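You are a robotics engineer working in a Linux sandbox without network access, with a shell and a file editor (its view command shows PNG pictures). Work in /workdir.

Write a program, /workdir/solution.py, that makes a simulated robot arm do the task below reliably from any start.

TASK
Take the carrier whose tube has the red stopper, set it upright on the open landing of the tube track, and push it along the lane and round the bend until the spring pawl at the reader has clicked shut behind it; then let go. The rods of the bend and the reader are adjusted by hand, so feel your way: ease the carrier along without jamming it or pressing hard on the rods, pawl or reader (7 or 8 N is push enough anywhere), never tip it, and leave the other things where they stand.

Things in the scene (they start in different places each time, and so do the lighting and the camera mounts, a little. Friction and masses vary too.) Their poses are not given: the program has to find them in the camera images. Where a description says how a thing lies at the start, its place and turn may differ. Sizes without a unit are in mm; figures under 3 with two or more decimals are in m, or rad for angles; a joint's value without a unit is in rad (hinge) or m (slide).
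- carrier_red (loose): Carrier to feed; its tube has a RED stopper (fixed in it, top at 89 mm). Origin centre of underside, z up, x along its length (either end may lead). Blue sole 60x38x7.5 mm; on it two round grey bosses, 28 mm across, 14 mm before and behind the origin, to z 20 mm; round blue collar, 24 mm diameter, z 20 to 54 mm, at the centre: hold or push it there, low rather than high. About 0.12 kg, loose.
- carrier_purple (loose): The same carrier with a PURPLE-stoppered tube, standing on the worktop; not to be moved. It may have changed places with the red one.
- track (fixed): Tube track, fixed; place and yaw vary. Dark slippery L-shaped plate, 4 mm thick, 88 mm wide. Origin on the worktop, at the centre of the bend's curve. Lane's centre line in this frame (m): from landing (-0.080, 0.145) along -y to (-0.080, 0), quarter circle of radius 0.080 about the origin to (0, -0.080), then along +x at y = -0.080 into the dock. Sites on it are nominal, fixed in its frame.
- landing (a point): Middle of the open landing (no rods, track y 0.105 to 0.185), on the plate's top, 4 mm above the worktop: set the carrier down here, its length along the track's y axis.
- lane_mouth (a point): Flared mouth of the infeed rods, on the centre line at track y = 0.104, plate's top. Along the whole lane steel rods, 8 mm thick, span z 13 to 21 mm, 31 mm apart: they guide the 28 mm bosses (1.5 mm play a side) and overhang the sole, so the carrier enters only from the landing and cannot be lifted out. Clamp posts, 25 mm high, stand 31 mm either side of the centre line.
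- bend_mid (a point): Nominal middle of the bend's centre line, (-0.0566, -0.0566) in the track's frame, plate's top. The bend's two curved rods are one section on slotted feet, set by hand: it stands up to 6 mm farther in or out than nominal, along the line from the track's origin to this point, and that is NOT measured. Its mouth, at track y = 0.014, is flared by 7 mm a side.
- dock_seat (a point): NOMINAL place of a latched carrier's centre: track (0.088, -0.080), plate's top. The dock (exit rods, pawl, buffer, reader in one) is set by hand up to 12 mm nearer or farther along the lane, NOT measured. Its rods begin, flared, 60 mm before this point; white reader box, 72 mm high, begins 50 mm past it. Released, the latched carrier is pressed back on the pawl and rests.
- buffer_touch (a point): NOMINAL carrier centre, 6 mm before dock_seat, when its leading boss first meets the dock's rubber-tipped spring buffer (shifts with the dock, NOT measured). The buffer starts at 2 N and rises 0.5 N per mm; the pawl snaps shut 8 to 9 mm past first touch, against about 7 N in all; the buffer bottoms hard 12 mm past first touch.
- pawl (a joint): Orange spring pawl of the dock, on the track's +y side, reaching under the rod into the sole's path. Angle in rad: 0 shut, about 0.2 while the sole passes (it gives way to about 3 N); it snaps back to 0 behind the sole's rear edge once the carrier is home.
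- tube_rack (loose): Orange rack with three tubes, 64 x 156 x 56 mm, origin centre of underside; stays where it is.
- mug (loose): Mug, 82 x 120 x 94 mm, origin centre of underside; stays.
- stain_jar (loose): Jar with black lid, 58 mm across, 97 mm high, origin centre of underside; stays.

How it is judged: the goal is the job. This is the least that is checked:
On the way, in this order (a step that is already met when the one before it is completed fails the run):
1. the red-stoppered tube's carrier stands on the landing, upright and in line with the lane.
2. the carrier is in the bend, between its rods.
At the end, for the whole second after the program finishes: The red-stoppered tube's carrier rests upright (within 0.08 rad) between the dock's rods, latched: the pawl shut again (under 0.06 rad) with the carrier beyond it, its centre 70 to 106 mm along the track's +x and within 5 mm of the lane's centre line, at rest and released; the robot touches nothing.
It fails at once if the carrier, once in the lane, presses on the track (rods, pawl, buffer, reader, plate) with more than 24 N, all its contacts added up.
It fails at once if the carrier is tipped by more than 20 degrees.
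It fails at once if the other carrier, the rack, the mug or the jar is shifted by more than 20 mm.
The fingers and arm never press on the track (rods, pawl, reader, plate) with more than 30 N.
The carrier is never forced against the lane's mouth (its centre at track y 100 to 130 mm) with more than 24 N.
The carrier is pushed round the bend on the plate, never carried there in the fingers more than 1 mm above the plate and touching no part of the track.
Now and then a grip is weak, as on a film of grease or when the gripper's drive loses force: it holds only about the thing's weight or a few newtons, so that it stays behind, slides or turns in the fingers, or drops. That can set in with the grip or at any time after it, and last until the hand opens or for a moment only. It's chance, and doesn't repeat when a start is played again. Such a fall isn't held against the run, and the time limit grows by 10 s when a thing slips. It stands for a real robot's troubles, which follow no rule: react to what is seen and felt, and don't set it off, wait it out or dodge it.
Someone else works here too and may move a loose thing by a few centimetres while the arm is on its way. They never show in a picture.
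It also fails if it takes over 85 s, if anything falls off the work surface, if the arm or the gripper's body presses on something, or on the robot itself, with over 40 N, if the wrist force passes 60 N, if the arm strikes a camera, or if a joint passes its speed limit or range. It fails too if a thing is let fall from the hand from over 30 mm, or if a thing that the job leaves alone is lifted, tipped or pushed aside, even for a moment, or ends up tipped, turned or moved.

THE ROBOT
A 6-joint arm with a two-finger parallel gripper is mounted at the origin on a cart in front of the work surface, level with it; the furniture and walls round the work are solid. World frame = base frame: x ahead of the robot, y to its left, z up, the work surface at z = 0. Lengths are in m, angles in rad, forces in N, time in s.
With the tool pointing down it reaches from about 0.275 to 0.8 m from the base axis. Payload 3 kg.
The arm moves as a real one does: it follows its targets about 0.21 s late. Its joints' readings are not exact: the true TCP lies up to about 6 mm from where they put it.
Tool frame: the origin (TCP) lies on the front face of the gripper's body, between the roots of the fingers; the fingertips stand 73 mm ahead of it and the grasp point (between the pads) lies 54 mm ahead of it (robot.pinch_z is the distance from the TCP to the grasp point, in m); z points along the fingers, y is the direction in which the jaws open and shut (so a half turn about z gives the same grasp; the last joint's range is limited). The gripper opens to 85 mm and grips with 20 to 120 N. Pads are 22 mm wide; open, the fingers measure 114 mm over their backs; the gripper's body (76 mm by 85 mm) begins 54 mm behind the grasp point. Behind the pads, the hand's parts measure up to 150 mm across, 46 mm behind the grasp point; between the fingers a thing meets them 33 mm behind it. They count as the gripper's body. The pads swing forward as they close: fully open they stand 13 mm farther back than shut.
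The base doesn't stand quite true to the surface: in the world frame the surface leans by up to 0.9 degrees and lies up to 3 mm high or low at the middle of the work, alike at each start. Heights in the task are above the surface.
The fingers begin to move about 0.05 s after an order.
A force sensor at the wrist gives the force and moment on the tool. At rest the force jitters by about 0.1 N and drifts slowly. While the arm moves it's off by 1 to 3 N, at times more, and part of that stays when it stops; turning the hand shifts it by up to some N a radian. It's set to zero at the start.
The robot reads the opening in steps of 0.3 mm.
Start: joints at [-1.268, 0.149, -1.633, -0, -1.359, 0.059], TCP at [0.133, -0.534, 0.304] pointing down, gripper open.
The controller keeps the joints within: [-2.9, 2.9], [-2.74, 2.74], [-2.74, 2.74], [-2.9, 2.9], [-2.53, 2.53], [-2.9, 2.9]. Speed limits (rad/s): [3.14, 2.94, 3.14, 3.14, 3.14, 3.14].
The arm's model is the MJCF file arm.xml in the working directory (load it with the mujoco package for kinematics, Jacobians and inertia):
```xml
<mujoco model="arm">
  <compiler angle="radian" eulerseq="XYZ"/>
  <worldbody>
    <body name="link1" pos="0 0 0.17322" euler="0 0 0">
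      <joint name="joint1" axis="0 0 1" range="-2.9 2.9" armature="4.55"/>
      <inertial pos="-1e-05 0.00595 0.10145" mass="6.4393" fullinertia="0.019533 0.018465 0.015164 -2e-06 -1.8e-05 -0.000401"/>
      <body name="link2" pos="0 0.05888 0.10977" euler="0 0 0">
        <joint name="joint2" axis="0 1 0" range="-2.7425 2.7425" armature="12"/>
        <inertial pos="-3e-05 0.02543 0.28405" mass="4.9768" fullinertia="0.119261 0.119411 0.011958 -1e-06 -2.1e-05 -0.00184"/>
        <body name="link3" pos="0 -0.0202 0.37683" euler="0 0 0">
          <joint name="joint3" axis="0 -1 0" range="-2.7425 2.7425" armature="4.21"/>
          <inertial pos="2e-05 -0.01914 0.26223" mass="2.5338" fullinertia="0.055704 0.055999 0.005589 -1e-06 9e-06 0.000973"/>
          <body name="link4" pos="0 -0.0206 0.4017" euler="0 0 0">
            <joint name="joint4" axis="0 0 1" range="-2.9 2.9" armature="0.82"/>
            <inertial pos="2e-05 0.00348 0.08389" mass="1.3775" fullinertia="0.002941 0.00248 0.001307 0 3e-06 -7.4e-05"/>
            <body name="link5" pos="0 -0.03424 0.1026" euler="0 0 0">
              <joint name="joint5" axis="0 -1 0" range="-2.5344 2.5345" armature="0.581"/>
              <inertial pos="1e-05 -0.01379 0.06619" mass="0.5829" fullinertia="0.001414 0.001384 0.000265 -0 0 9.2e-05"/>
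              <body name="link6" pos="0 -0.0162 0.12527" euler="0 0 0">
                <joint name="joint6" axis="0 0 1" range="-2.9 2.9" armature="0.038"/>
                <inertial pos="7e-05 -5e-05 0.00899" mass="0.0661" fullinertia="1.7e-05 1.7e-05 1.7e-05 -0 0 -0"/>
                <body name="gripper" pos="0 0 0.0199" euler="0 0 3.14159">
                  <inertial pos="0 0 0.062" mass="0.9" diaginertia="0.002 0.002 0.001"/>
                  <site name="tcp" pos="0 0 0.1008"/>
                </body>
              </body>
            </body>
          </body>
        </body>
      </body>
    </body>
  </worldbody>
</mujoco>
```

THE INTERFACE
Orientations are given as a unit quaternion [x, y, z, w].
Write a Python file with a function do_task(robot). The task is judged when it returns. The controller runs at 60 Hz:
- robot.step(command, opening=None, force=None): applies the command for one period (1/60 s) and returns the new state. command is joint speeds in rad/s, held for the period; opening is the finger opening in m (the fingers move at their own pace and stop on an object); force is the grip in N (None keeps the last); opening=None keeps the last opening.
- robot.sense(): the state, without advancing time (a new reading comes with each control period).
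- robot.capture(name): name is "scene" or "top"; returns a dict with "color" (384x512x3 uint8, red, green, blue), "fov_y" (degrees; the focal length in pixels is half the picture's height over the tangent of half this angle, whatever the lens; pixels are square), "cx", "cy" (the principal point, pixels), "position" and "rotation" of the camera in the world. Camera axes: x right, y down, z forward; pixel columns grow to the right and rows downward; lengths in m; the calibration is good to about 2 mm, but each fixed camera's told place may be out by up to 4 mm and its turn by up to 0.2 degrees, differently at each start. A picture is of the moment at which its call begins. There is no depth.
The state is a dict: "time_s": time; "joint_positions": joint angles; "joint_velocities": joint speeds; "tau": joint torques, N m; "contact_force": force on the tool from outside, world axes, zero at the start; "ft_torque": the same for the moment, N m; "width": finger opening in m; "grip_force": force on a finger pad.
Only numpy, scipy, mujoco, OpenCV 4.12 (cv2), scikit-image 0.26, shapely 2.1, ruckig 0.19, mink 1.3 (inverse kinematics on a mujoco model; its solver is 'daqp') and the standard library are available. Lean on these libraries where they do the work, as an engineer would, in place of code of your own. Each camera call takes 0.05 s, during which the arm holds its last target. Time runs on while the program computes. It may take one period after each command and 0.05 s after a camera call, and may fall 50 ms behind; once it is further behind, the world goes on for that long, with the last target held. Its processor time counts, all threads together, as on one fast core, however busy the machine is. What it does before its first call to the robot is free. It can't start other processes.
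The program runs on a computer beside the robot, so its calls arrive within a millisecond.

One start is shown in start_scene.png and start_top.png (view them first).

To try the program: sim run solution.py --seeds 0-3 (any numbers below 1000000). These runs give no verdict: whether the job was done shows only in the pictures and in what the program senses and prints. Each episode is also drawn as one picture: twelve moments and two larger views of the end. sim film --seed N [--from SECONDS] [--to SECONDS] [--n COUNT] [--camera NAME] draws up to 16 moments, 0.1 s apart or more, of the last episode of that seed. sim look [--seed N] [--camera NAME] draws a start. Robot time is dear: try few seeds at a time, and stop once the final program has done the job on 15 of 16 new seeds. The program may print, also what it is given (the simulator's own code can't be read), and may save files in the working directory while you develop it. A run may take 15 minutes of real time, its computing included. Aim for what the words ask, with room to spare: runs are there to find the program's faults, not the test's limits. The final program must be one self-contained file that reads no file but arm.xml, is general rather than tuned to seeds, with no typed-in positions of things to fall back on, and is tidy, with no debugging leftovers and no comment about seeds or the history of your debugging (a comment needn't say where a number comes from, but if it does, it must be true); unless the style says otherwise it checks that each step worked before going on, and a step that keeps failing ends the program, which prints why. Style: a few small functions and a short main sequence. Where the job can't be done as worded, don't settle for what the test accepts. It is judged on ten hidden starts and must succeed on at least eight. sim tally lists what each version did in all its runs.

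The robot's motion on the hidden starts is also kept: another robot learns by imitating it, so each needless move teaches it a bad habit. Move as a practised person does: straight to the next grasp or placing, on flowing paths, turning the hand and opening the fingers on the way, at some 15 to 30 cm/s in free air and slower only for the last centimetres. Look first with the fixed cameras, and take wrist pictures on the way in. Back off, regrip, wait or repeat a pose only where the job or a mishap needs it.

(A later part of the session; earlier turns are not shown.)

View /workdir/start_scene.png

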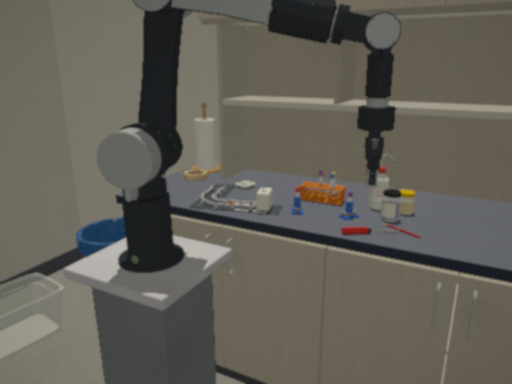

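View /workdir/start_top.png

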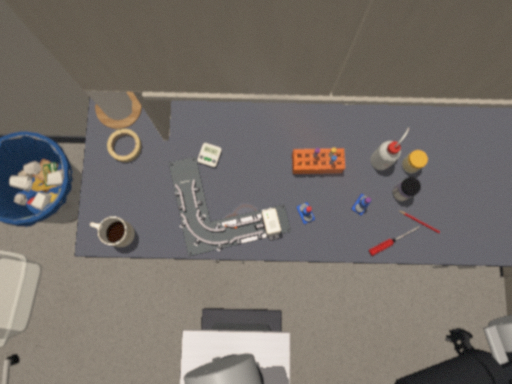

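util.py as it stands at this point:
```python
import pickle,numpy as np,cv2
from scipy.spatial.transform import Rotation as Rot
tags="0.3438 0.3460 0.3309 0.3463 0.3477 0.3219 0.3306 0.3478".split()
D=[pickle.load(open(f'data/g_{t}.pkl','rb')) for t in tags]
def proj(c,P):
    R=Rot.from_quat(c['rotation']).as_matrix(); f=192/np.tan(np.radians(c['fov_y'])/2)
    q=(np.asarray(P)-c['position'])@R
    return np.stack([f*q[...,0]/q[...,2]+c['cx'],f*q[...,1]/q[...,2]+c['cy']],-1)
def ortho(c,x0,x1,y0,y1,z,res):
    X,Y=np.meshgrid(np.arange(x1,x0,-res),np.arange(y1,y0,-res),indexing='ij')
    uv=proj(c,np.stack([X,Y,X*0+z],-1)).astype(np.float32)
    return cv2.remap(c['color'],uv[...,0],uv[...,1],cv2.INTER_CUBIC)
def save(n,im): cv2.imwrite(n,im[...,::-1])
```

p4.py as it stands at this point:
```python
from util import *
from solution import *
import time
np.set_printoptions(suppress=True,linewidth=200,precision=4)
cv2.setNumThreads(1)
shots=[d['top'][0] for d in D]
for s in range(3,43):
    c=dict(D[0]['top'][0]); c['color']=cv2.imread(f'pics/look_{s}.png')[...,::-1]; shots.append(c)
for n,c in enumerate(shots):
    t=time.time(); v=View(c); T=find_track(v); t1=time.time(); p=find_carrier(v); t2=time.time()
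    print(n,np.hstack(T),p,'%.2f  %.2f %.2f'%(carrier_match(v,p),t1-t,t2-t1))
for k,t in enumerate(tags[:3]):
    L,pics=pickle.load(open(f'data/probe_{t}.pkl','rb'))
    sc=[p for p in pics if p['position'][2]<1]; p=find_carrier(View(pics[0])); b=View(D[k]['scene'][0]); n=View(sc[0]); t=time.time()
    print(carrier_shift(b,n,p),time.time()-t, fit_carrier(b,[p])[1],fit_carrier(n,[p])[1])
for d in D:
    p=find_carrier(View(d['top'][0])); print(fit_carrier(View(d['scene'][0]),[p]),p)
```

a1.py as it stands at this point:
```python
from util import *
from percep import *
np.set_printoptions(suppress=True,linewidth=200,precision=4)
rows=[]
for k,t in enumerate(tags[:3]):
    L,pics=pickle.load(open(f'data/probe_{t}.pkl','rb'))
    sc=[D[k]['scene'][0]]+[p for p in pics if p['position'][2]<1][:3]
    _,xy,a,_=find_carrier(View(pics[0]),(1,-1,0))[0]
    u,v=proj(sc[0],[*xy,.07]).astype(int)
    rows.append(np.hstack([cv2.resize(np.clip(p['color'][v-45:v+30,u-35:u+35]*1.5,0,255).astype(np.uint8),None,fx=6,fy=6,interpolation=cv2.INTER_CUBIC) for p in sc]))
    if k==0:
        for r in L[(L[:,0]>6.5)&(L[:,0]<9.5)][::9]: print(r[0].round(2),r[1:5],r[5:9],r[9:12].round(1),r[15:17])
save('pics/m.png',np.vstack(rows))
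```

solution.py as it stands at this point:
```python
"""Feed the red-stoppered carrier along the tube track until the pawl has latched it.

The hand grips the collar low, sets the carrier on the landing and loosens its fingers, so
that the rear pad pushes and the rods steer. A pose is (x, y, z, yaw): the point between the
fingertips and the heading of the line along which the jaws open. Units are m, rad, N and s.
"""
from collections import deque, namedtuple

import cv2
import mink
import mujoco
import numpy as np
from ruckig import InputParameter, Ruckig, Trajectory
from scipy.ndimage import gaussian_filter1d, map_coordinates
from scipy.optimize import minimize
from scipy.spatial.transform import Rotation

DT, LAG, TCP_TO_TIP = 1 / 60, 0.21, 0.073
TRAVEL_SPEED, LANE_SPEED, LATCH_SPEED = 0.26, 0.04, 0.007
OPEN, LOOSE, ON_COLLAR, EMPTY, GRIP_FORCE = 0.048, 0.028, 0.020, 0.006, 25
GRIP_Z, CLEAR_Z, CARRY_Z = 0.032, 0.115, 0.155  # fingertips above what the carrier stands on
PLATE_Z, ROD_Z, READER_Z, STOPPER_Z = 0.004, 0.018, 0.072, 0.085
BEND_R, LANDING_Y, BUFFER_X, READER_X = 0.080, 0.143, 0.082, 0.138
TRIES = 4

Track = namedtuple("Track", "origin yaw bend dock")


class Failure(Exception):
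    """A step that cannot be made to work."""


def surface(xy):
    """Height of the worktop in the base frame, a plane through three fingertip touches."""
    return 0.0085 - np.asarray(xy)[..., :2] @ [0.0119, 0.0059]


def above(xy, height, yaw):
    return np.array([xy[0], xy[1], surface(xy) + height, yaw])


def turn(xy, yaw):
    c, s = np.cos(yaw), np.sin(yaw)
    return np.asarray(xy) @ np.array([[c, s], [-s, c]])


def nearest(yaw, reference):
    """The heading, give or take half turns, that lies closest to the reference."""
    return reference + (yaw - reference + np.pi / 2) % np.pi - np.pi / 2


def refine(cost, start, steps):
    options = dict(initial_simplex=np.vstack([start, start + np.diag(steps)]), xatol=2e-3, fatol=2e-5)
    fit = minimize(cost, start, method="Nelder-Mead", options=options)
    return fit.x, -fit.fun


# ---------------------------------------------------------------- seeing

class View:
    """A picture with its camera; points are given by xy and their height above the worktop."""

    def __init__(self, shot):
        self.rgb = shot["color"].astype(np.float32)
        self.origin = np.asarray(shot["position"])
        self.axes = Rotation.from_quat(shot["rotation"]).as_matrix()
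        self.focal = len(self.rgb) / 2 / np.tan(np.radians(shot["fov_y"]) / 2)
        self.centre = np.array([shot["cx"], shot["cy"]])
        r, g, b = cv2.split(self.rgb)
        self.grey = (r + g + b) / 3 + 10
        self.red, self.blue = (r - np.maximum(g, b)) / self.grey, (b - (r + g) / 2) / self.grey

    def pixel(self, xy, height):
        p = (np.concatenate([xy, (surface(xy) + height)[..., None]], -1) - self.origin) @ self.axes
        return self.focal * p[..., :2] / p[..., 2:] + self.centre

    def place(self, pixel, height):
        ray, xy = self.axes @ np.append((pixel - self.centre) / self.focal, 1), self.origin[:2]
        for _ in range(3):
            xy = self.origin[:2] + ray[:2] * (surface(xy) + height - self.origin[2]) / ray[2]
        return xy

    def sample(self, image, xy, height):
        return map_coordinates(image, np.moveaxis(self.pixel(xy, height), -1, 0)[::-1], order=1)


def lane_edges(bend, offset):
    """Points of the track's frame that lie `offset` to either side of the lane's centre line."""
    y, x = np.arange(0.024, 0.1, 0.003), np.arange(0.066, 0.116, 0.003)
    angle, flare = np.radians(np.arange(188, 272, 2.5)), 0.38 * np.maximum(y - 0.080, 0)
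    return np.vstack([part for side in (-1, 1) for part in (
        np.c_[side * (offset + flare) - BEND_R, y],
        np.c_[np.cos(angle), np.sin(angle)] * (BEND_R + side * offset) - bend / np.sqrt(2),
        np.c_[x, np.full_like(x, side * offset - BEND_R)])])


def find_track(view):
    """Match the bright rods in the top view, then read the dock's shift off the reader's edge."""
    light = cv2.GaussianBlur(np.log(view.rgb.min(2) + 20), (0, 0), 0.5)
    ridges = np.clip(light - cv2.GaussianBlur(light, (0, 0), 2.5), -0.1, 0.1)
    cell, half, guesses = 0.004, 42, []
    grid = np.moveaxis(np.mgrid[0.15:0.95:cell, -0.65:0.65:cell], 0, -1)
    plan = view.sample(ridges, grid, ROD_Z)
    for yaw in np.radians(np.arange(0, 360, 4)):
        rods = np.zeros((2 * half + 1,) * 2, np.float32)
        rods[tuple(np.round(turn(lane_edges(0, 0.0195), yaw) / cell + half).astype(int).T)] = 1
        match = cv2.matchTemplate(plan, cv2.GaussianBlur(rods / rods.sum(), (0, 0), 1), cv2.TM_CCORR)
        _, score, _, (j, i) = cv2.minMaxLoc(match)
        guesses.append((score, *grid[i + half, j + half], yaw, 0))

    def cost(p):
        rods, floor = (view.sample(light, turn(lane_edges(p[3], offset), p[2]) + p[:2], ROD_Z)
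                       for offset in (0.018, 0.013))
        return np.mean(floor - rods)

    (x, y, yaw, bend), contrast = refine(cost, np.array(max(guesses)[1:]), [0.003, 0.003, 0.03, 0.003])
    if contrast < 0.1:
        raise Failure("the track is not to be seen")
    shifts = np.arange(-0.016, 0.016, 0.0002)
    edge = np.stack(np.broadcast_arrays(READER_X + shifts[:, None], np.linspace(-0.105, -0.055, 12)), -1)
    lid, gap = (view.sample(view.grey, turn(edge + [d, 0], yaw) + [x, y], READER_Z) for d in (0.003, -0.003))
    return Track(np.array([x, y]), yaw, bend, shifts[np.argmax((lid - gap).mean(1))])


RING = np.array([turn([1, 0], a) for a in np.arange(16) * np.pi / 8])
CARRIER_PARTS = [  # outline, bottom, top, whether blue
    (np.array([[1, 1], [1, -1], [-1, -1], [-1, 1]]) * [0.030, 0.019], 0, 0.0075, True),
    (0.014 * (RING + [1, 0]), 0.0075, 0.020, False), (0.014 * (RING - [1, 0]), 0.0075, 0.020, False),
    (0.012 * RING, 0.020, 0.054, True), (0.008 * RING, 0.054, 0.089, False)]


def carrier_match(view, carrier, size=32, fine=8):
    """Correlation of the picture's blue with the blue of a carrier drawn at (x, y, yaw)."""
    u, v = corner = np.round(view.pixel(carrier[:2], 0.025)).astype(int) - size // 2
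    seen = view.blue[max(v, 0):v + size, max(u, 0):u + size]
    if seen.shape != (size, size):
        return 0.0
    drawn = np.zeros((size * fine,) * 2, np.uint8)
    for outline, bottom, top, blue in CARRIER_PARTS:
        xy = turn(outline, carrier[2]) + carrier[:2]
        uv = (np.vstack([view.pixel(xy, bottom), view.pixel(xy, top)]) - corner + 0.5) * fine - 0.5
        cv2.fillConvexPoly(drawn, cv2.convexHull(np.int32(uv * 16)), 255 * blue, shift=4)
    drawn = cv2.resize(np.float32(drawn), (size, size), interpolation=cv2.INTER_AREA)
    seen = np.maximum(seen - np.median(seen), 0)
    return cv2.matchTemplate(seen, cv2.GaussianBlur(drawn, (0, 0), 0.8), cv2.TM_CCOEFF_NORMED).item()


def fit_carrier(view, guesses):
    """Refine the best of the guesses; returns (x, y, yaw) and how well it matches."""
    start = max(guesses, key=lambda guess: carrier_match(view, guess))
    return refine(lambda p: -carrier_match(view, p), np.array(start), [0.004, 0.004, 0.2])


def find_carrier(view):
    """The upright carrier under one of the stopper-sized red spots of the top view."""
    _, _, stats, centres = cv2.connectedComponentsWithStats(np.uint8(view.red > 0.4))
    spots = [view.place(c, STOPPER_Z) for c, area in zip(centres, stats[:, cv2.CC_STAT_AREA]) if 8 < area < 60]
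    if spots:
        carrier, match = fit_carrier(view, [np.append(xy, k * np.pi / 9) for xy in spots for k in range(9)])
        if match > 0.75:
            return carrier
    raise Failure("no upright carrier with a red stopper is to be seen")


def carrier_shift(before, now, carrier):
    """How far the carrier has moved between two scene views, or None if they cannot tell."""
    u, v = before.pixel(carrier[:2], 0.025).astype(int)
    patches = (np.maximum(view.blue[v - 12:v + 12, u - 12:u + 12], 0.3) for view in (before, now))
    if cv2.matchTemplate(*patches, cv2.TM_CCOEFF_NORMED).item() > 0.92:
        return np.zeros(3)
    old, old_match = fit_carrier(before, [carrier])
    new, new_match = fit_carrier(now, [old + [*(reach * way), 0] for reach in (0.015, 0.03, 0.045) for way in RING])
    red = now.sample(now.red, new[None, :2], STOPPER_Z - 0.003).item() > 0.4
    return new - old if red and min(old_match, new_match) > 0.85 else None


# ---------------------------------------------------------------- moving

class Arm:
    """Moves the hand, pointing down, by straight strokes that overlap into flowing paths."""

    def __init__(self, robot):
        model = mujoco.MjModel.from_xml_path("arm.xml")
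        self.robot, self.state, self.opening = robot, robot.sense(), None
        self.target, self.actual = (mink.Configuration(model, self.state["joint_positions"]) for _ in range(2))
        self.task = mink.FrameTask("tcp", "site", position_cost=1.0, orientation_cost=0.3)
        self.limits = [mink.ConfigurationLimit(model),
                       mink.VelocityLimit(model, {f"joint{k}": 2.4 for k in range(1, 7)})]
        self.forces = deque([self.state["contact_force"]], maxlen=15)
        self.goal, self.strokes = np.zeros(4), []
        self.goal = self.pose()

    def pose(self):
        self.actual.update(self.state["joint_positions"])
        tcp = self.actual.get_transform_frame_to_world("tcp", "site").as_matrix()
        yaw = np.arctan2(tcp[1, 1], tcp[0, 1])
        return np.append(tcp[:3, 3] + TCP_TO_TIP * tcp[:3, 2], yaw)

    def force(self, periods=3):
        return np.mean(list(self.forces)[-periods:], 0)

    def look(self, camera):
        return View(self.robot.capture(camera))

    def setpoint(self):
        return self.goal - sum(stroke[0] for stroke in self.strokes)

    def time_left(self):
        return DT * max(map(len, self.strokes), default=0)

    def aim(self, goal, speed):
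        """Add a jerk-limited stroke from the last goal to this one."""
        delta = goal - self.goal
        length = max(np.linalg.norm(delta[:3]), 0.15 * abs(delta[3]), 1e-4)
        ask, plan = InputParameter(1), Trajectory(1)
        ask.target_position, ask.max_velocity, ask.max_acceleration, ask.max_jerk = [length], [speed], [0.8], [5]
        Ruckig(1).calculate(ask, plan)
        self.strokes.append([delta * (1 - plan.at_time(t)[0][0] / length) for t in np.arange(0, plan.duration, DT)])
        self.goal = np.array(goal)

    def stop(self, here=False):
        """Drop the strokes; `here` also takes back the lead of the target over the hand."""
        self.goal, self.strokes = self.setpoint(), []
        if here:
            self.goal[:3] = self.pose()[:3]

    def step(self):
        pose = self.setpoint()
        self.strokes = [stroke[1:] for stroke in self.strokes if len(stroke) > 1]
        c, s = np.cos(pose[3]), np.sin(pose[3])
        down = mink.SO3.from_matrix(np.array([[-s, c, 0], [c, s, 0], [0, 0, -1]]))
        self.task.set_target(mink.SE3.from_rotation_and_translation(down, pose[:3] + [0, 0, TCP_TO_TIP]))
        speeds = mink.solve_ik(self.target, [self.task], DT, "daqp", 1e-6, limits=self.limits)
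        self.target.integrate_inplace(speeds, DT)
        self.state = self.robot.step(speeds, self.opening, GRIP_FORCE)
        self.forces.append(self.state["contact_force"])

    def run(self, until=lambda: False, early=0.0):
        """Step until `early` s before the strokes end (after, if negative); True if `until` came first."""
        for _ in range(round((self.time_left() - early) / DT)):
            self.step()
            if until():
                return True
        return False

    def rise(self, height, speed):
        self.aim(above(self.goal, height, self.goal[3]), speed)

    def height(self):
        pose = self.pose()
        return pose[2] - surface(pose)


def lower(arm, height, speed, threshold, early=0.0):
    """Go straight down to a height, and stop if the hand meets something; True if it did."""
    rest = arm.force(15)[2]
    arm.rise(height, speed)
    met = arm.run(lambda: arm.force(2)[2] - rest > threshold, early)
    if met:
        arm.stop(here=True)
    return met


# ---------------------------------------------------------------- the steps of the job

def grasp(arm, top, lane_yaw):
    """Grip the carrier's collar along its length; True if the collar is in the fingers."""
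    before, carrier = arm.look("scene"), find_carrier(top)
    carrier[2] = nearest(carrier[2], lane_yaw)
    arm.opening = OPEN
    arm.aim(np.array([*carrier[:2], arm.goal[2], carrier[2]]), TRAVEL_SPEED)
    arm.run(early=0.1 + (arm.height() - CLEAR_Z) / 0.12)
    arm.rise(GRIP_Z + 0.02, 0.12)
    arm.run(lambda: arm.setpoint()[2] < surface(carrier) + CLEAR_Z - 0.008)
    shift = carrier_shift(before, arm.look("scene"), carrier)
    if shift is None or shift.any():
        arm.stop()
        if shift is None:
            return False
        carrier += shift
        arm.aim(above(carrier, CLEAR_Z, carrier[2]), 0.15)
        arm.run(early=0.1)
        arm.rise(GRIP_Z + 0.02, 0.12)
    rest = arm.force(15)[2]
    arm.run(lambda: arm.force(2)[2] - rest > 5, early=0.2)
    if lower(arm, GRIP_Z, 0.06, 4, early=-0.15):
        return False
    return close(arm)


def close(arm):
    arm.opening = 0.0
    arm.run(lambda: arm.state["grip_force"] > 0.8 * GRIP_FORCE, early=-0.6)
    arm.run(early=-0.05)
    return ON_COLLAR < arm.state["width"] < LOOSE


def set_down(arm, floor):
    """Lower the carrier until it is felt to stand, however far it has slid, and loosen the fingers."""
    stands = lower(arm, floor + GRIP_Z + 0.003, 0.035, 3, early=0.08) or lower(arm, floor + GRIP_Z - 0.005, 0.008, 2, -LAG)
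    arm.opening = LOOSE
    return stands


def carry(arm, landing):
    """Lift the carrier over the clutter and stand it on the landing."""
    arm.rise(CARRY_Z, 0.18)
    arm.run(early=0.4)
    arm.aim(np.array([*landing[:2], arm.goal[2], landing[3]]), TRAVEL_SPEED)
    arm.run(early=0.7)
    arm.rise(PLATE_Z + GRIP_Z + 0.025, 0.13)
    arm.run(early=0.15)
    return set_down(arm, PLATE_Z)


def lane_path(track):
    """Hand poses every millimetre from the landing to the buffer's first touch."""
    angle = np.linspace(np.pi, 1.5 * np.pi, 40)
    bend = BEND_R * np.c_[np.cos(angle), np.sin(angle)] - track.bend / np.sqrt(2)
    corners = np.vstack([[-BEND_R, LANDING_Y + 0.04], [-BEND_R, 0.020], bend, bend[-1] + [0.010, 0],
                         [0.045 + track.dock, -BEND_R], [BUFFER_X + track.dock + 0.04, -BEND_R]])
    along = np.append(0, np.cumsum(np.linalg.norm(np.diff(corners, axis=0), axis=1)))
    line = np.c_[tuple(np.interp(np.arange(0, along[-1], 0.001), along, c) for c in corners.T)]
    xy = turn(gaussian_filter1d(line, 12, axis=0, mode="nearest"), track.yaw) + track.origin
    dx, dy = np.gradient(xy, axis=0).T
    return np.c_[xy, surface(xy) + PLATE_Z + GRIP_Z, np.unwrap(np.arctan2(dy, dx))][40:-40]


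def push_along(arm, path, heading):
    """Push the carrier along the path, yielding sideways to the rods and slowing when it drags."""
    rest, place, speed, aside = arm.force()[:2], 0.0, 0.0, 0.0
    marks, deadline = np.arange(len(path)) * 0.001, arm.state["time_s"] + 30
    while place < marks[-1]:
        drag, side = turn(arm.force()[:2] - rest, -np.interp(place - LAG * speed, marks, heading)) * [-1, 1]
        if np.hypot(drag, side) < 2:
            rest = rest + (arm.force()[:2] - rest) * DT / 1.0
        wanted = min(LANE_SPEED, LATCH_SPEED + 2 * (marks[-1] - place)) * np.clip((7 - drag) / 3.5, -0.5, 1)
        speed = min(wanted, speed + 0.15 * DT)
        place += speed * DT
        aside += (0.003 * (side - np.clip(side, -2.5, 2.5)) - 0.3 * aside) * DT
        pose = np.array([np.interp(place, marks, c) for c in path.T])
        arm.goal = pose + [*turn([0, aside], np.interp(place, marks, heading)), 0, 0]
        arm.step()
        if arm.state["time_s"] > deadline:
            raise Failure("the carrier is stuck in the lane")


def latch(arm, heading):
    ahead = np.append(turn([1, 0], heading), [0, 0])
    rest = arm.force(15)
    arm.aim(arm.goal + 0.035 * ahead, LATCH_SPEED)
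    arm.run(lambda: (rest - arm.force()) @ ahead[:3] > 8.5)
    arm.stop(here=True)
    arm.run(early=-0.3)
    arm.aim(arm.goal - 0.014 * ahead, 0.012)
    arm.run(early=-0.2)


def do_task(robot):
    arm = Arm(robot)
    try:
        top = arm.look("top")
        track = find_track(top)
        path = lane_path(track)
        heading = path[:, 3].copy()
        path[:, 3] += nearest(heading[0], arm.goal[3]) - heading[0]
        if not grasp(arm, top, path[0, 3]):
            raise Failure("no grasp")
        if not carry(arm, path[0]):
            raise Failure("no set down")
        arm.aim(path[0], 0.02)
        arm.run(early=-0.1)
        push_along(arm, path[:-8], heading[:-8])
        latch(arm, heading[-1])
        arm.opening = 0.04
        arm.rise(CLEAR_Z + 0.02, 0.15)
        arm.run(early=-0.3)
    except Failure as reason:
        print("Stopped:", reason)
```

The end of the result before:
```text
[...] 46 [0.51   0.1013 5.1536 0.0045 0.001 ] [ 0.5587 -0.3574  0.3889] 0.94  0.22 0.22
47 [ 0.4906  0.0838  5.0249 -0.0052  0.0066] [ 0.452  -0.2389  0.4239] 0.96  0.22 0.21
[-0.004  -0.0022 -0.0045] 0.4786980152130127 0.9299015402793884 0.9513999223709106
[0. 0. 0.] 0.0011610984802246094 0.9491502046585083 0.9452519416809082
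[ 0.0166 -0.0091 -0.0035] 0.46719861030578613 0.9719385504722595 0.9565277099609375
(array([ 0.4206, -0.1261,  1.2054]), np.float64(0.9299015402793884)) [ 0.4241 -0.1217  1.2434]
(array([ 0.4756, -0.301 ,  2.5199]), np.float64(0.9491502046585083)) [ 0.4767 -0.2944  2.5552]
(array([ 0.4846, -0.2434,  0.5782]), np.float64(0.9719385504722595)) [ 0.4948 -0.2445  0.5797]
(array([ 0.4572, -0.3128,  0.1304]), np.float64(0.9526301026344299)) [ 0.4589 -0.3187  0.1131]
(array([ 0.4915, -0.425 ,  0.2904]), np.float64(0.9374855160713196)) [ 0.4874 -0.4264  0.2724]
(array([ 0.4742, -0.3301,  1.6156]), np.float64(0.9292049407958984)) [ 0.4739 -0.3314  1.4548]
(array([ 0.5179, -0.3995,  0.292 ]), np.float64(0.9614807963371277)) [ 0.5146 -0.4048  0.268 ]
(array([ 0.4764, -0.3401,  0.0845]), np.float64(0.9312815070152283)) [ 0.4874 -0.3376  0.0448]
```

```bash
cd /workdir; python - <<'E'
s=open('solution.py').read()
def rep(a,b):
    global s
    assert s.count(a)==1,a
    s=s.replace(a,b)
rep(s[s.index('def refine('):s.index('# ------')],'''def maximise(score, start, steps):
    """Simplex search from a start, down to a twentieth of the first steps; returns place and score."""
    options = dict(initial_simplex=np.eye(len(start) + 1)[:, 1:], xatol=0.05, fatol=1e-3)
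    fit = minimize(lambda u: -score(start + u * steps), 0 * start, method="Nelder-Mead", options=options)
    return start + fit.x * steps, -fit.fun


''')
rep('''    def cost(p):''','''    def rod_contrast(p):''')
rep('np.mean(floor - rods)','np.mean(rods - floor)')
rep('refine(cost, np','maximise(rod_contrast, np')
rep('refine(lambda p: -carrier_match','maximise(lambda p: carrier_match')
rep(s[s.index('RING = np'):s.index('def fit_carrier')],'''RING = np.array([turn([1, 0], a) for a in np.arange(16) * np.pi / 8])
SOLE = np.tile([[0.030, 0.019], [0.030, -0.019], [-0.030, -0.019], [-0.030, 0.019]], (4, 1))
OUTLINES = np.array([SOLE, 0.014 * (RING + [1, 0]), 0.014 * (RING - [1, 0]), 0.012 * RING, 0.008 * RING])
SPANS = np.array([[0, 0.0075], [0.0075, 0.020], [0.0075, 0.020], [0.020, 0.054], [0.054, 0.089]])
BLUE = (255, 0, 0, 255, 0)  # sole, two bosses, collar, tube


def carrier_match(view, carrier, size=30, fine=6):
    """Correlation of the picture's blue with the blue of a carrier drawn at (x, y, yaw)."""
    u, v = corner = np.round(view.pixel(carrier[:2], 0.025)).astype(int) - size // 2
    seen = view.blue[max(v, 0):v + size, max(u, 0):u + size]
    if seen.shape != (size, size):
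        return 0.0
    xy = np.tile(turn(OUTLINES, carrier[2]) + carrier[:2], (1, 2, 1))
    parts = (view.pixel(xy, SPANS.repeat(len(RING), 1)) - corner + 0.5) * fine - 0.5
    drawn = np.zeros((size * fine,) * 2, np.uint8)
    for part, shade in zip(np.int32(parts * 16), BLUE):
        cv2.fillConvexPoly(drawn, cv2.convexHull(part), shade, shift=4)
    drawn = cv2.GaussianBlur(cv2.resize(np.float32(drawn), (size, size), interpolation=cv2.INTER_AREA), (0, 0), 0.8)
    return cv2.matchTemplate(np.maximum(seen - np.median(seen), 0), drawn, cv2.TM_CCOEFF_NORMED).item()


''')
rep(s[s.index('def carrier_shift'):s.index('# ---------------------------------------------------------------- moving')],'''def carrier_shift(view, old, old_match):
    """How far the carrier has moved since its earlier fit in this camera; None if that is unclear."""
    if carrier_match(view, old) > old_match - 0.06:
        return np.zeros(3)
    new, match = fit_carrier(view, [old + [*(reach * way), 0] for reach in (0.01, 0.025, 0.04) for way in RING])
    red = view.sample(view.red, new[None, :2], STOPPER_Z - 0.003).item() > 0.4
    return new - old if red and min(old_match, match) > 0.85 else None


''')
rep('''    before, carrier = arm.look("scene"), find_carrier(top)
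''','''    carrier = find_carrier(top)
    from_side = fit_carrier(arm.look("scene"), [carrier])
''')
rep('carrier_shift(before, arm.look("scene"), carrier)','carrier_shift(arm.look("scene"), *from_side)')
open('solution.py','w').write(s)
E
sed -i 's/carrier_shift(b,n,p),time.time()-t/carrier_shift(n,*fit_carrier(b,[p])),time.time()-t,carrier_match(n,fit_carrier(b,[p])[0])/' p4.py; python p4.py | sed -n '1,10p;49,60p'; cat solution.py devtail.py > dev.py; sim run dev.py --seeds 0-1
```

```text
0 [0.5426 0.0801 5.07   0.0056 0.0114] [ 0.4243 -0.1219  1.2444] 0.96  0.54 0.07
1 [ 0.5064  0.1004  5.159  -0.002  -0.0026] [ 0.4765 -0.2942  2.5458] 0.97  0.25 0.06
2 [ 0.5097  0.0456  5.1621 -0.0038  0.0002] [ 0.4948 -0.2444  0.5973] 0.95  0.13 0.06
3 [ 0.5008  0.092   4.8386 -0.0022 -0.0022] [ 0.4589 -0.3187  0.1129] 0.95  0.12 0.06
4 [ 0.4973  0.0628  5.1522  0.0012 -0.0058] [ 0.4875 -0.4265  0.2572] 0.94  0.11 0.07
5 [ 0.5167  0.014   4.8899 -0.0054 -0.004 ] [ 0.4738 -0.3314  1.4662] 0.95  0.12 0.06
6 [0.4997 0.0652 5.1816 0.0009 0.0092] [ 0.5146 -0.4048  0.266 ] 0.94  0.12 0.06
7 [ 0.5146  0.1362  4.8737 -0.0023  0.0102] [ 0.4873 -0.3375  0.0347] 0.95  0.13 0.05
8 [ 0.5063  0.0782  5.08   -0.     -0.0022] [ 0.4319 -0.2135  0.5801] 0.95  0.12 0.08
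9 [ 0.522   0.0606  5.147   0.0037 -0.0076] [ 0.5064 -0.2686  0.6842] 0.92  0.12 0.06
[0. 0. 0.] 0.06452107429504395 0.9324520826339722 0.9273054599761963 0.9482601284980774
[0. 0. 0.] 0.07554507255554199 0.9519044160842896 0.9558665156364441 0.9528605937957764
[ 0.016  -0.0091  0.0159] 0.20043349266052246 0.30354592204093933 0.9705197811126709 0.9538925886154175
(array([ 0.421 , -0.1259,  1.1879]), np.float64(0.9273054599761963)) [ 0.4243 -0.1219  1.2444]
(array([ 0.4763, -0.301 ,  2.5283]), np.float64(0.9558665156364441)) [ 0.4765 -0.2942  2.5458]
(array([ 0.4854, -0.2431,  0.5713]), np.float64(0.9705197811126709)) [ 0.4948 -0.2444  0.5973]
(array([ 0.457 , -0.3129,  0.1312]), np.float64(0.9503512978553772)) [ 0.4589 -0.3187  0.1129]
(array([ 0.491 , -0.4252,  0.2824]), np.float64(0.9339101314544678)) [ 0.4875 -0.4265  0.2572]
(array([ 0.4747, -0.3301,  1.5925]), np.float64(0.9256879687309265)) [ 0.4738 -0.3314  1.4662]
(array([ 0.5183, -0.3993,  0.2841]), np.float64(0.9589438438415527)) [ 0.5146 -0.4048  0.266 ]
(array([ 0.4766, -0.3399,  0.1106]), np.float64(0.9269819259643555)) [ 0.4873 -0.3375  0.0347]
seed 0: ran (26.17 s, 0.27 s of it while the program computed)
  peaks (forces smoothed over 0.04 s; joint_speed as a share of its limit): {'wrist_N': 10.84, 'joint_speed': 0.31}
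  printed:
    find_track 0.05-0.21 [0.5426 0.0801 5.07   0.0056 0.0114]
    find_carrier 0.21-0.26 [ 0.4243 -0.1219  1.2444]
    carrier_shift 3.02-3.02 [0. 0. 0.]
    grasp 0.21-4.43 True
    set_down 7.37-8.63 True
    carry 4.43-8.63 True
    push_along 8.97-18.60 None
    latch 18.60-23.55 None
    tag 0.3438
seed 1: ran (26.66 s, 0.24 s of it while the program computed)
  peaks (forces smoothed over 0.04 s; joint_speed as a share of its limit): {'wrist_N': 11.73, 'joint_speed': 0.32}
  printed:
    find_track 0.05-0.18 [ 0.5064  0.1004  5.159  -0.002  -0.0026]
    find_carrier 0.18-0.18 [ 0.4765 -0.2942  2.5458]
    carrier_shift 2.66-2.66 [0. 0. 0.]
    grasp 0.18-4.08 True
    set_down 7.58-8.88 True
    carry 4.08-8.88 True
    push_along 9.19-18.19 None
    latch 18.19-24.04 None
    tag 0.3460
seed 0 drawn, picture: /workdir/pics/film_15_0.png
seed 1 drawn, picture: /workdir/pics/film_15_1.png
2 run
```

View /workdir/pics/film_15_0.png

```bash
cd /workdir; cat > plot.py <<'E'
import sys,pickle,numpy as np,cv2
from solution import turn,surface
def panel(x,ys,xl,yl,w=900,h=260,title='',xs=None,ystep=None):
    im=np.full((h,w,3),255,np.uint8)
    X=lambda v:((np.asarray(v)-xl[0])/(xl[1]-xl[0])*w); Y=lambda v:(h-(np.asarray(v)-yl[0])/(yl[1]-yl[0])*h)
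    for v in np.arange(np.ceil(xl[0]/xs)*xs,xl[1],xs): cv2.line(im,(int(X(v)),0),(int(X(v)),h),(225,)*3); cv2.putText(im,'%g'%v,(int(X(v)),h-3),0,.35,(0,0,0))
    for v in np.arange(np.ceil(yl[0]/ystep)*ystep,yl[1],ystep): cv2.line(im,(0,int(Y(v))),(w,int(Y(v))),(225,)*3 if v else (120,)*3); cv2.putText(im,'%g'%v,(0,int(Y(v))),0,.35,(0,0,0))
    for y,c in zip(ys,[(0,0,220),(0,160,0),(220,0,0),(0,0,0)]): cv2.polylines(im,[np.int32(np.c_[X(x),np.clip(Y(y),-5,h+5)])],False,c,1,cv2.LINE_AA)
    cv2.putText(im,title,(40,14),0,.5,(0,0,0)); cv2.rectangle(im,(0,0),(w-1,h-1),(0,0,0)); return im
rows=[]
for tag in sys.argv[1:]:
    L,pics,notes=pickle.load(open(f'data/run_{tag}.pkl','rb')); N={n[0]:n for n in notes}
    o,yaw,bend,dock=N['find_track'][3]; t=L[:,0]
    hd=L[:,8]+np.pi*np.round((yaw-L[-1,8])/np.pi)
    c,s=np.cos(hd),np.sin(hd); F=L[:,9:12]
    drag=-(F[:,0]*c+F[:,1]*s); side=-F[:,0]*s+F[:,1]*c
    a=panel(t,[drag,side,F[:,2],L[:,15]*200],(0,30),(-8,12),title=tag+' drag(r) side(g) z(b) width/5(k)',xs=2,ystep=2)
    m=t>N['push_along'][2]-2.0; m&=L[:,7]<.05; x=(turn(L[m,5:7]-o,-yaw)[:,0]-.082-dock)*1e3
    b=panel(x,[drag[m],side[m],F[m,2]],(-30,25),(-6,12),title='vs mm past seen buffer touch',xs=2,ystep=2)
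    rows.append(np.hstack([a,b]))
cv2.imwrite('pics/p.png',np.vstack(rows))
E
python plot.py 0.3438 0.3460
```

View /workdir/pics/p.png

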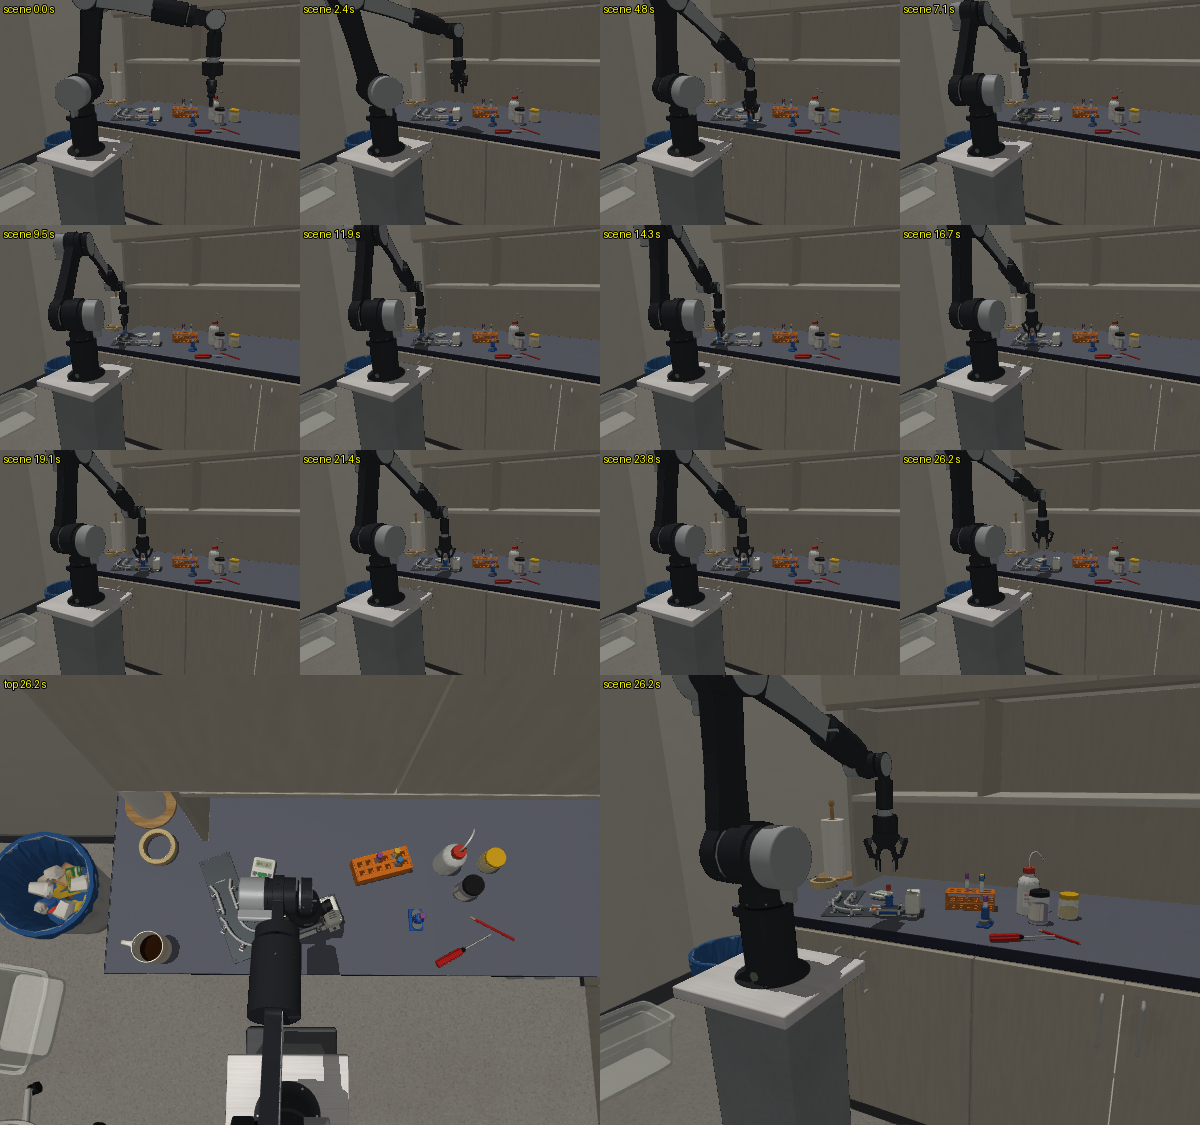

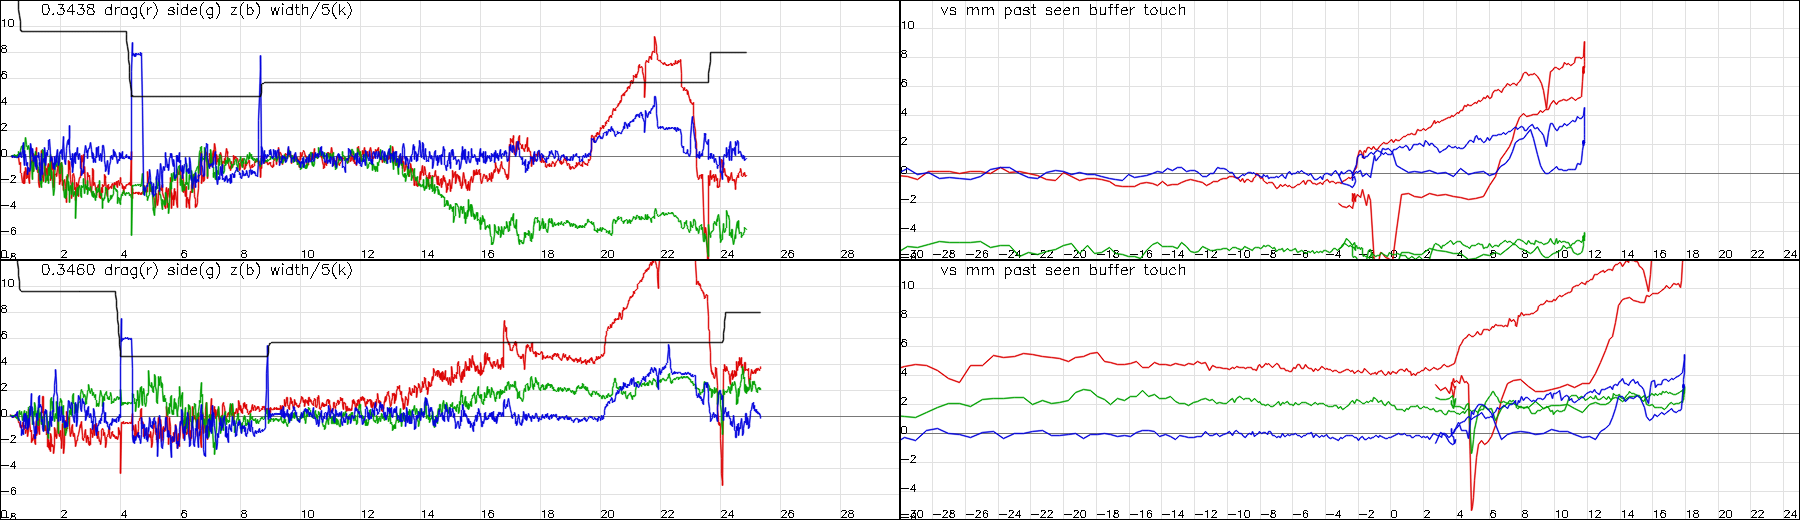

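```bash
cd /workdir; cat > p5.py <<'E'
from util import *
from solution import *
shots=[d['top'][0] for d in D]
for s in range(3,43):
    c=dict(D[0]['top'][0]); c['color']=cv2.imread(f'pics/look_{s}.png')[...,::-1]; shots.append(c)
out=[]
for n,c in enumerate(shots):
    v=View(c); p=find_carrier(v)
    near=p[:2]+np.vstack([r*RING for r in (.05,.07,.09,.11)])
    ground=np.percentile(v.sample(v.grey,near,0),60)
    r,g,b=cv2.split(v.rgb)
    m=(v.grey<0.42*ground)|(np.minimum(r,g)>1.4*ground)|((np.minimum(r,b)-g)/v.grey>0.25)
    m=cv2.morphologyEx(np.float32(m),cv2.MORPH_OPEN,np.ones((3,3)))
    knuck=np.array([(s*x,y) for s in (-1,1) for x in np.arange(.04,.071,.005) for y in np.arange(-.024,.025,.006)])
    ds=[0,.45,-.45,.85,-.85]
    cost=[v.sample(m,p[:2]+turn(knuck,p[2]+d),.09).sum() for d in ds]
    d=ds[np.argmin(np.array(cost)+np.abs(ds))]
    if cost[0]>0: print(n,np.round(cost,1),d)
    g=np.moveaxis(np.mgrid[.12:-.12:-.0012,.12:-.12:-.0012],0,-1)
    im=np.dstack([v.sample(v.rgb[...,k],g+p[:2],.09) for k in range(3)]).astype(np.uint8)
    mm=v.sample(m,g+p[:2],.09)>.5
    cv2.drawContours(im,cv2.findContours(np.uint8(mm),0,1)[0],-1,(0,255,0))
    box=turn(np.array([[1,1],[1,-1],[-1,-1],[-1,1]])*[.056,.014],p[2])
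    cv2.polylines(im,[np.int32((.12-box[:,::-1])/.0012)],True,(255,255,0) if d==0 else (255,0,0)); cv2.putText(im,str(n),(3,14),0,.5,(255,255,255)); out.append(im)
save('pics/m.png',np.vstack([np.hstack(out[i:i+8]) for i in range(0,48,8)]))
E
python p5.py
```

View /workdir/pics/m.png

```text
0 [ 2.6  0.   4.8  0.  11.6] 0.45
```

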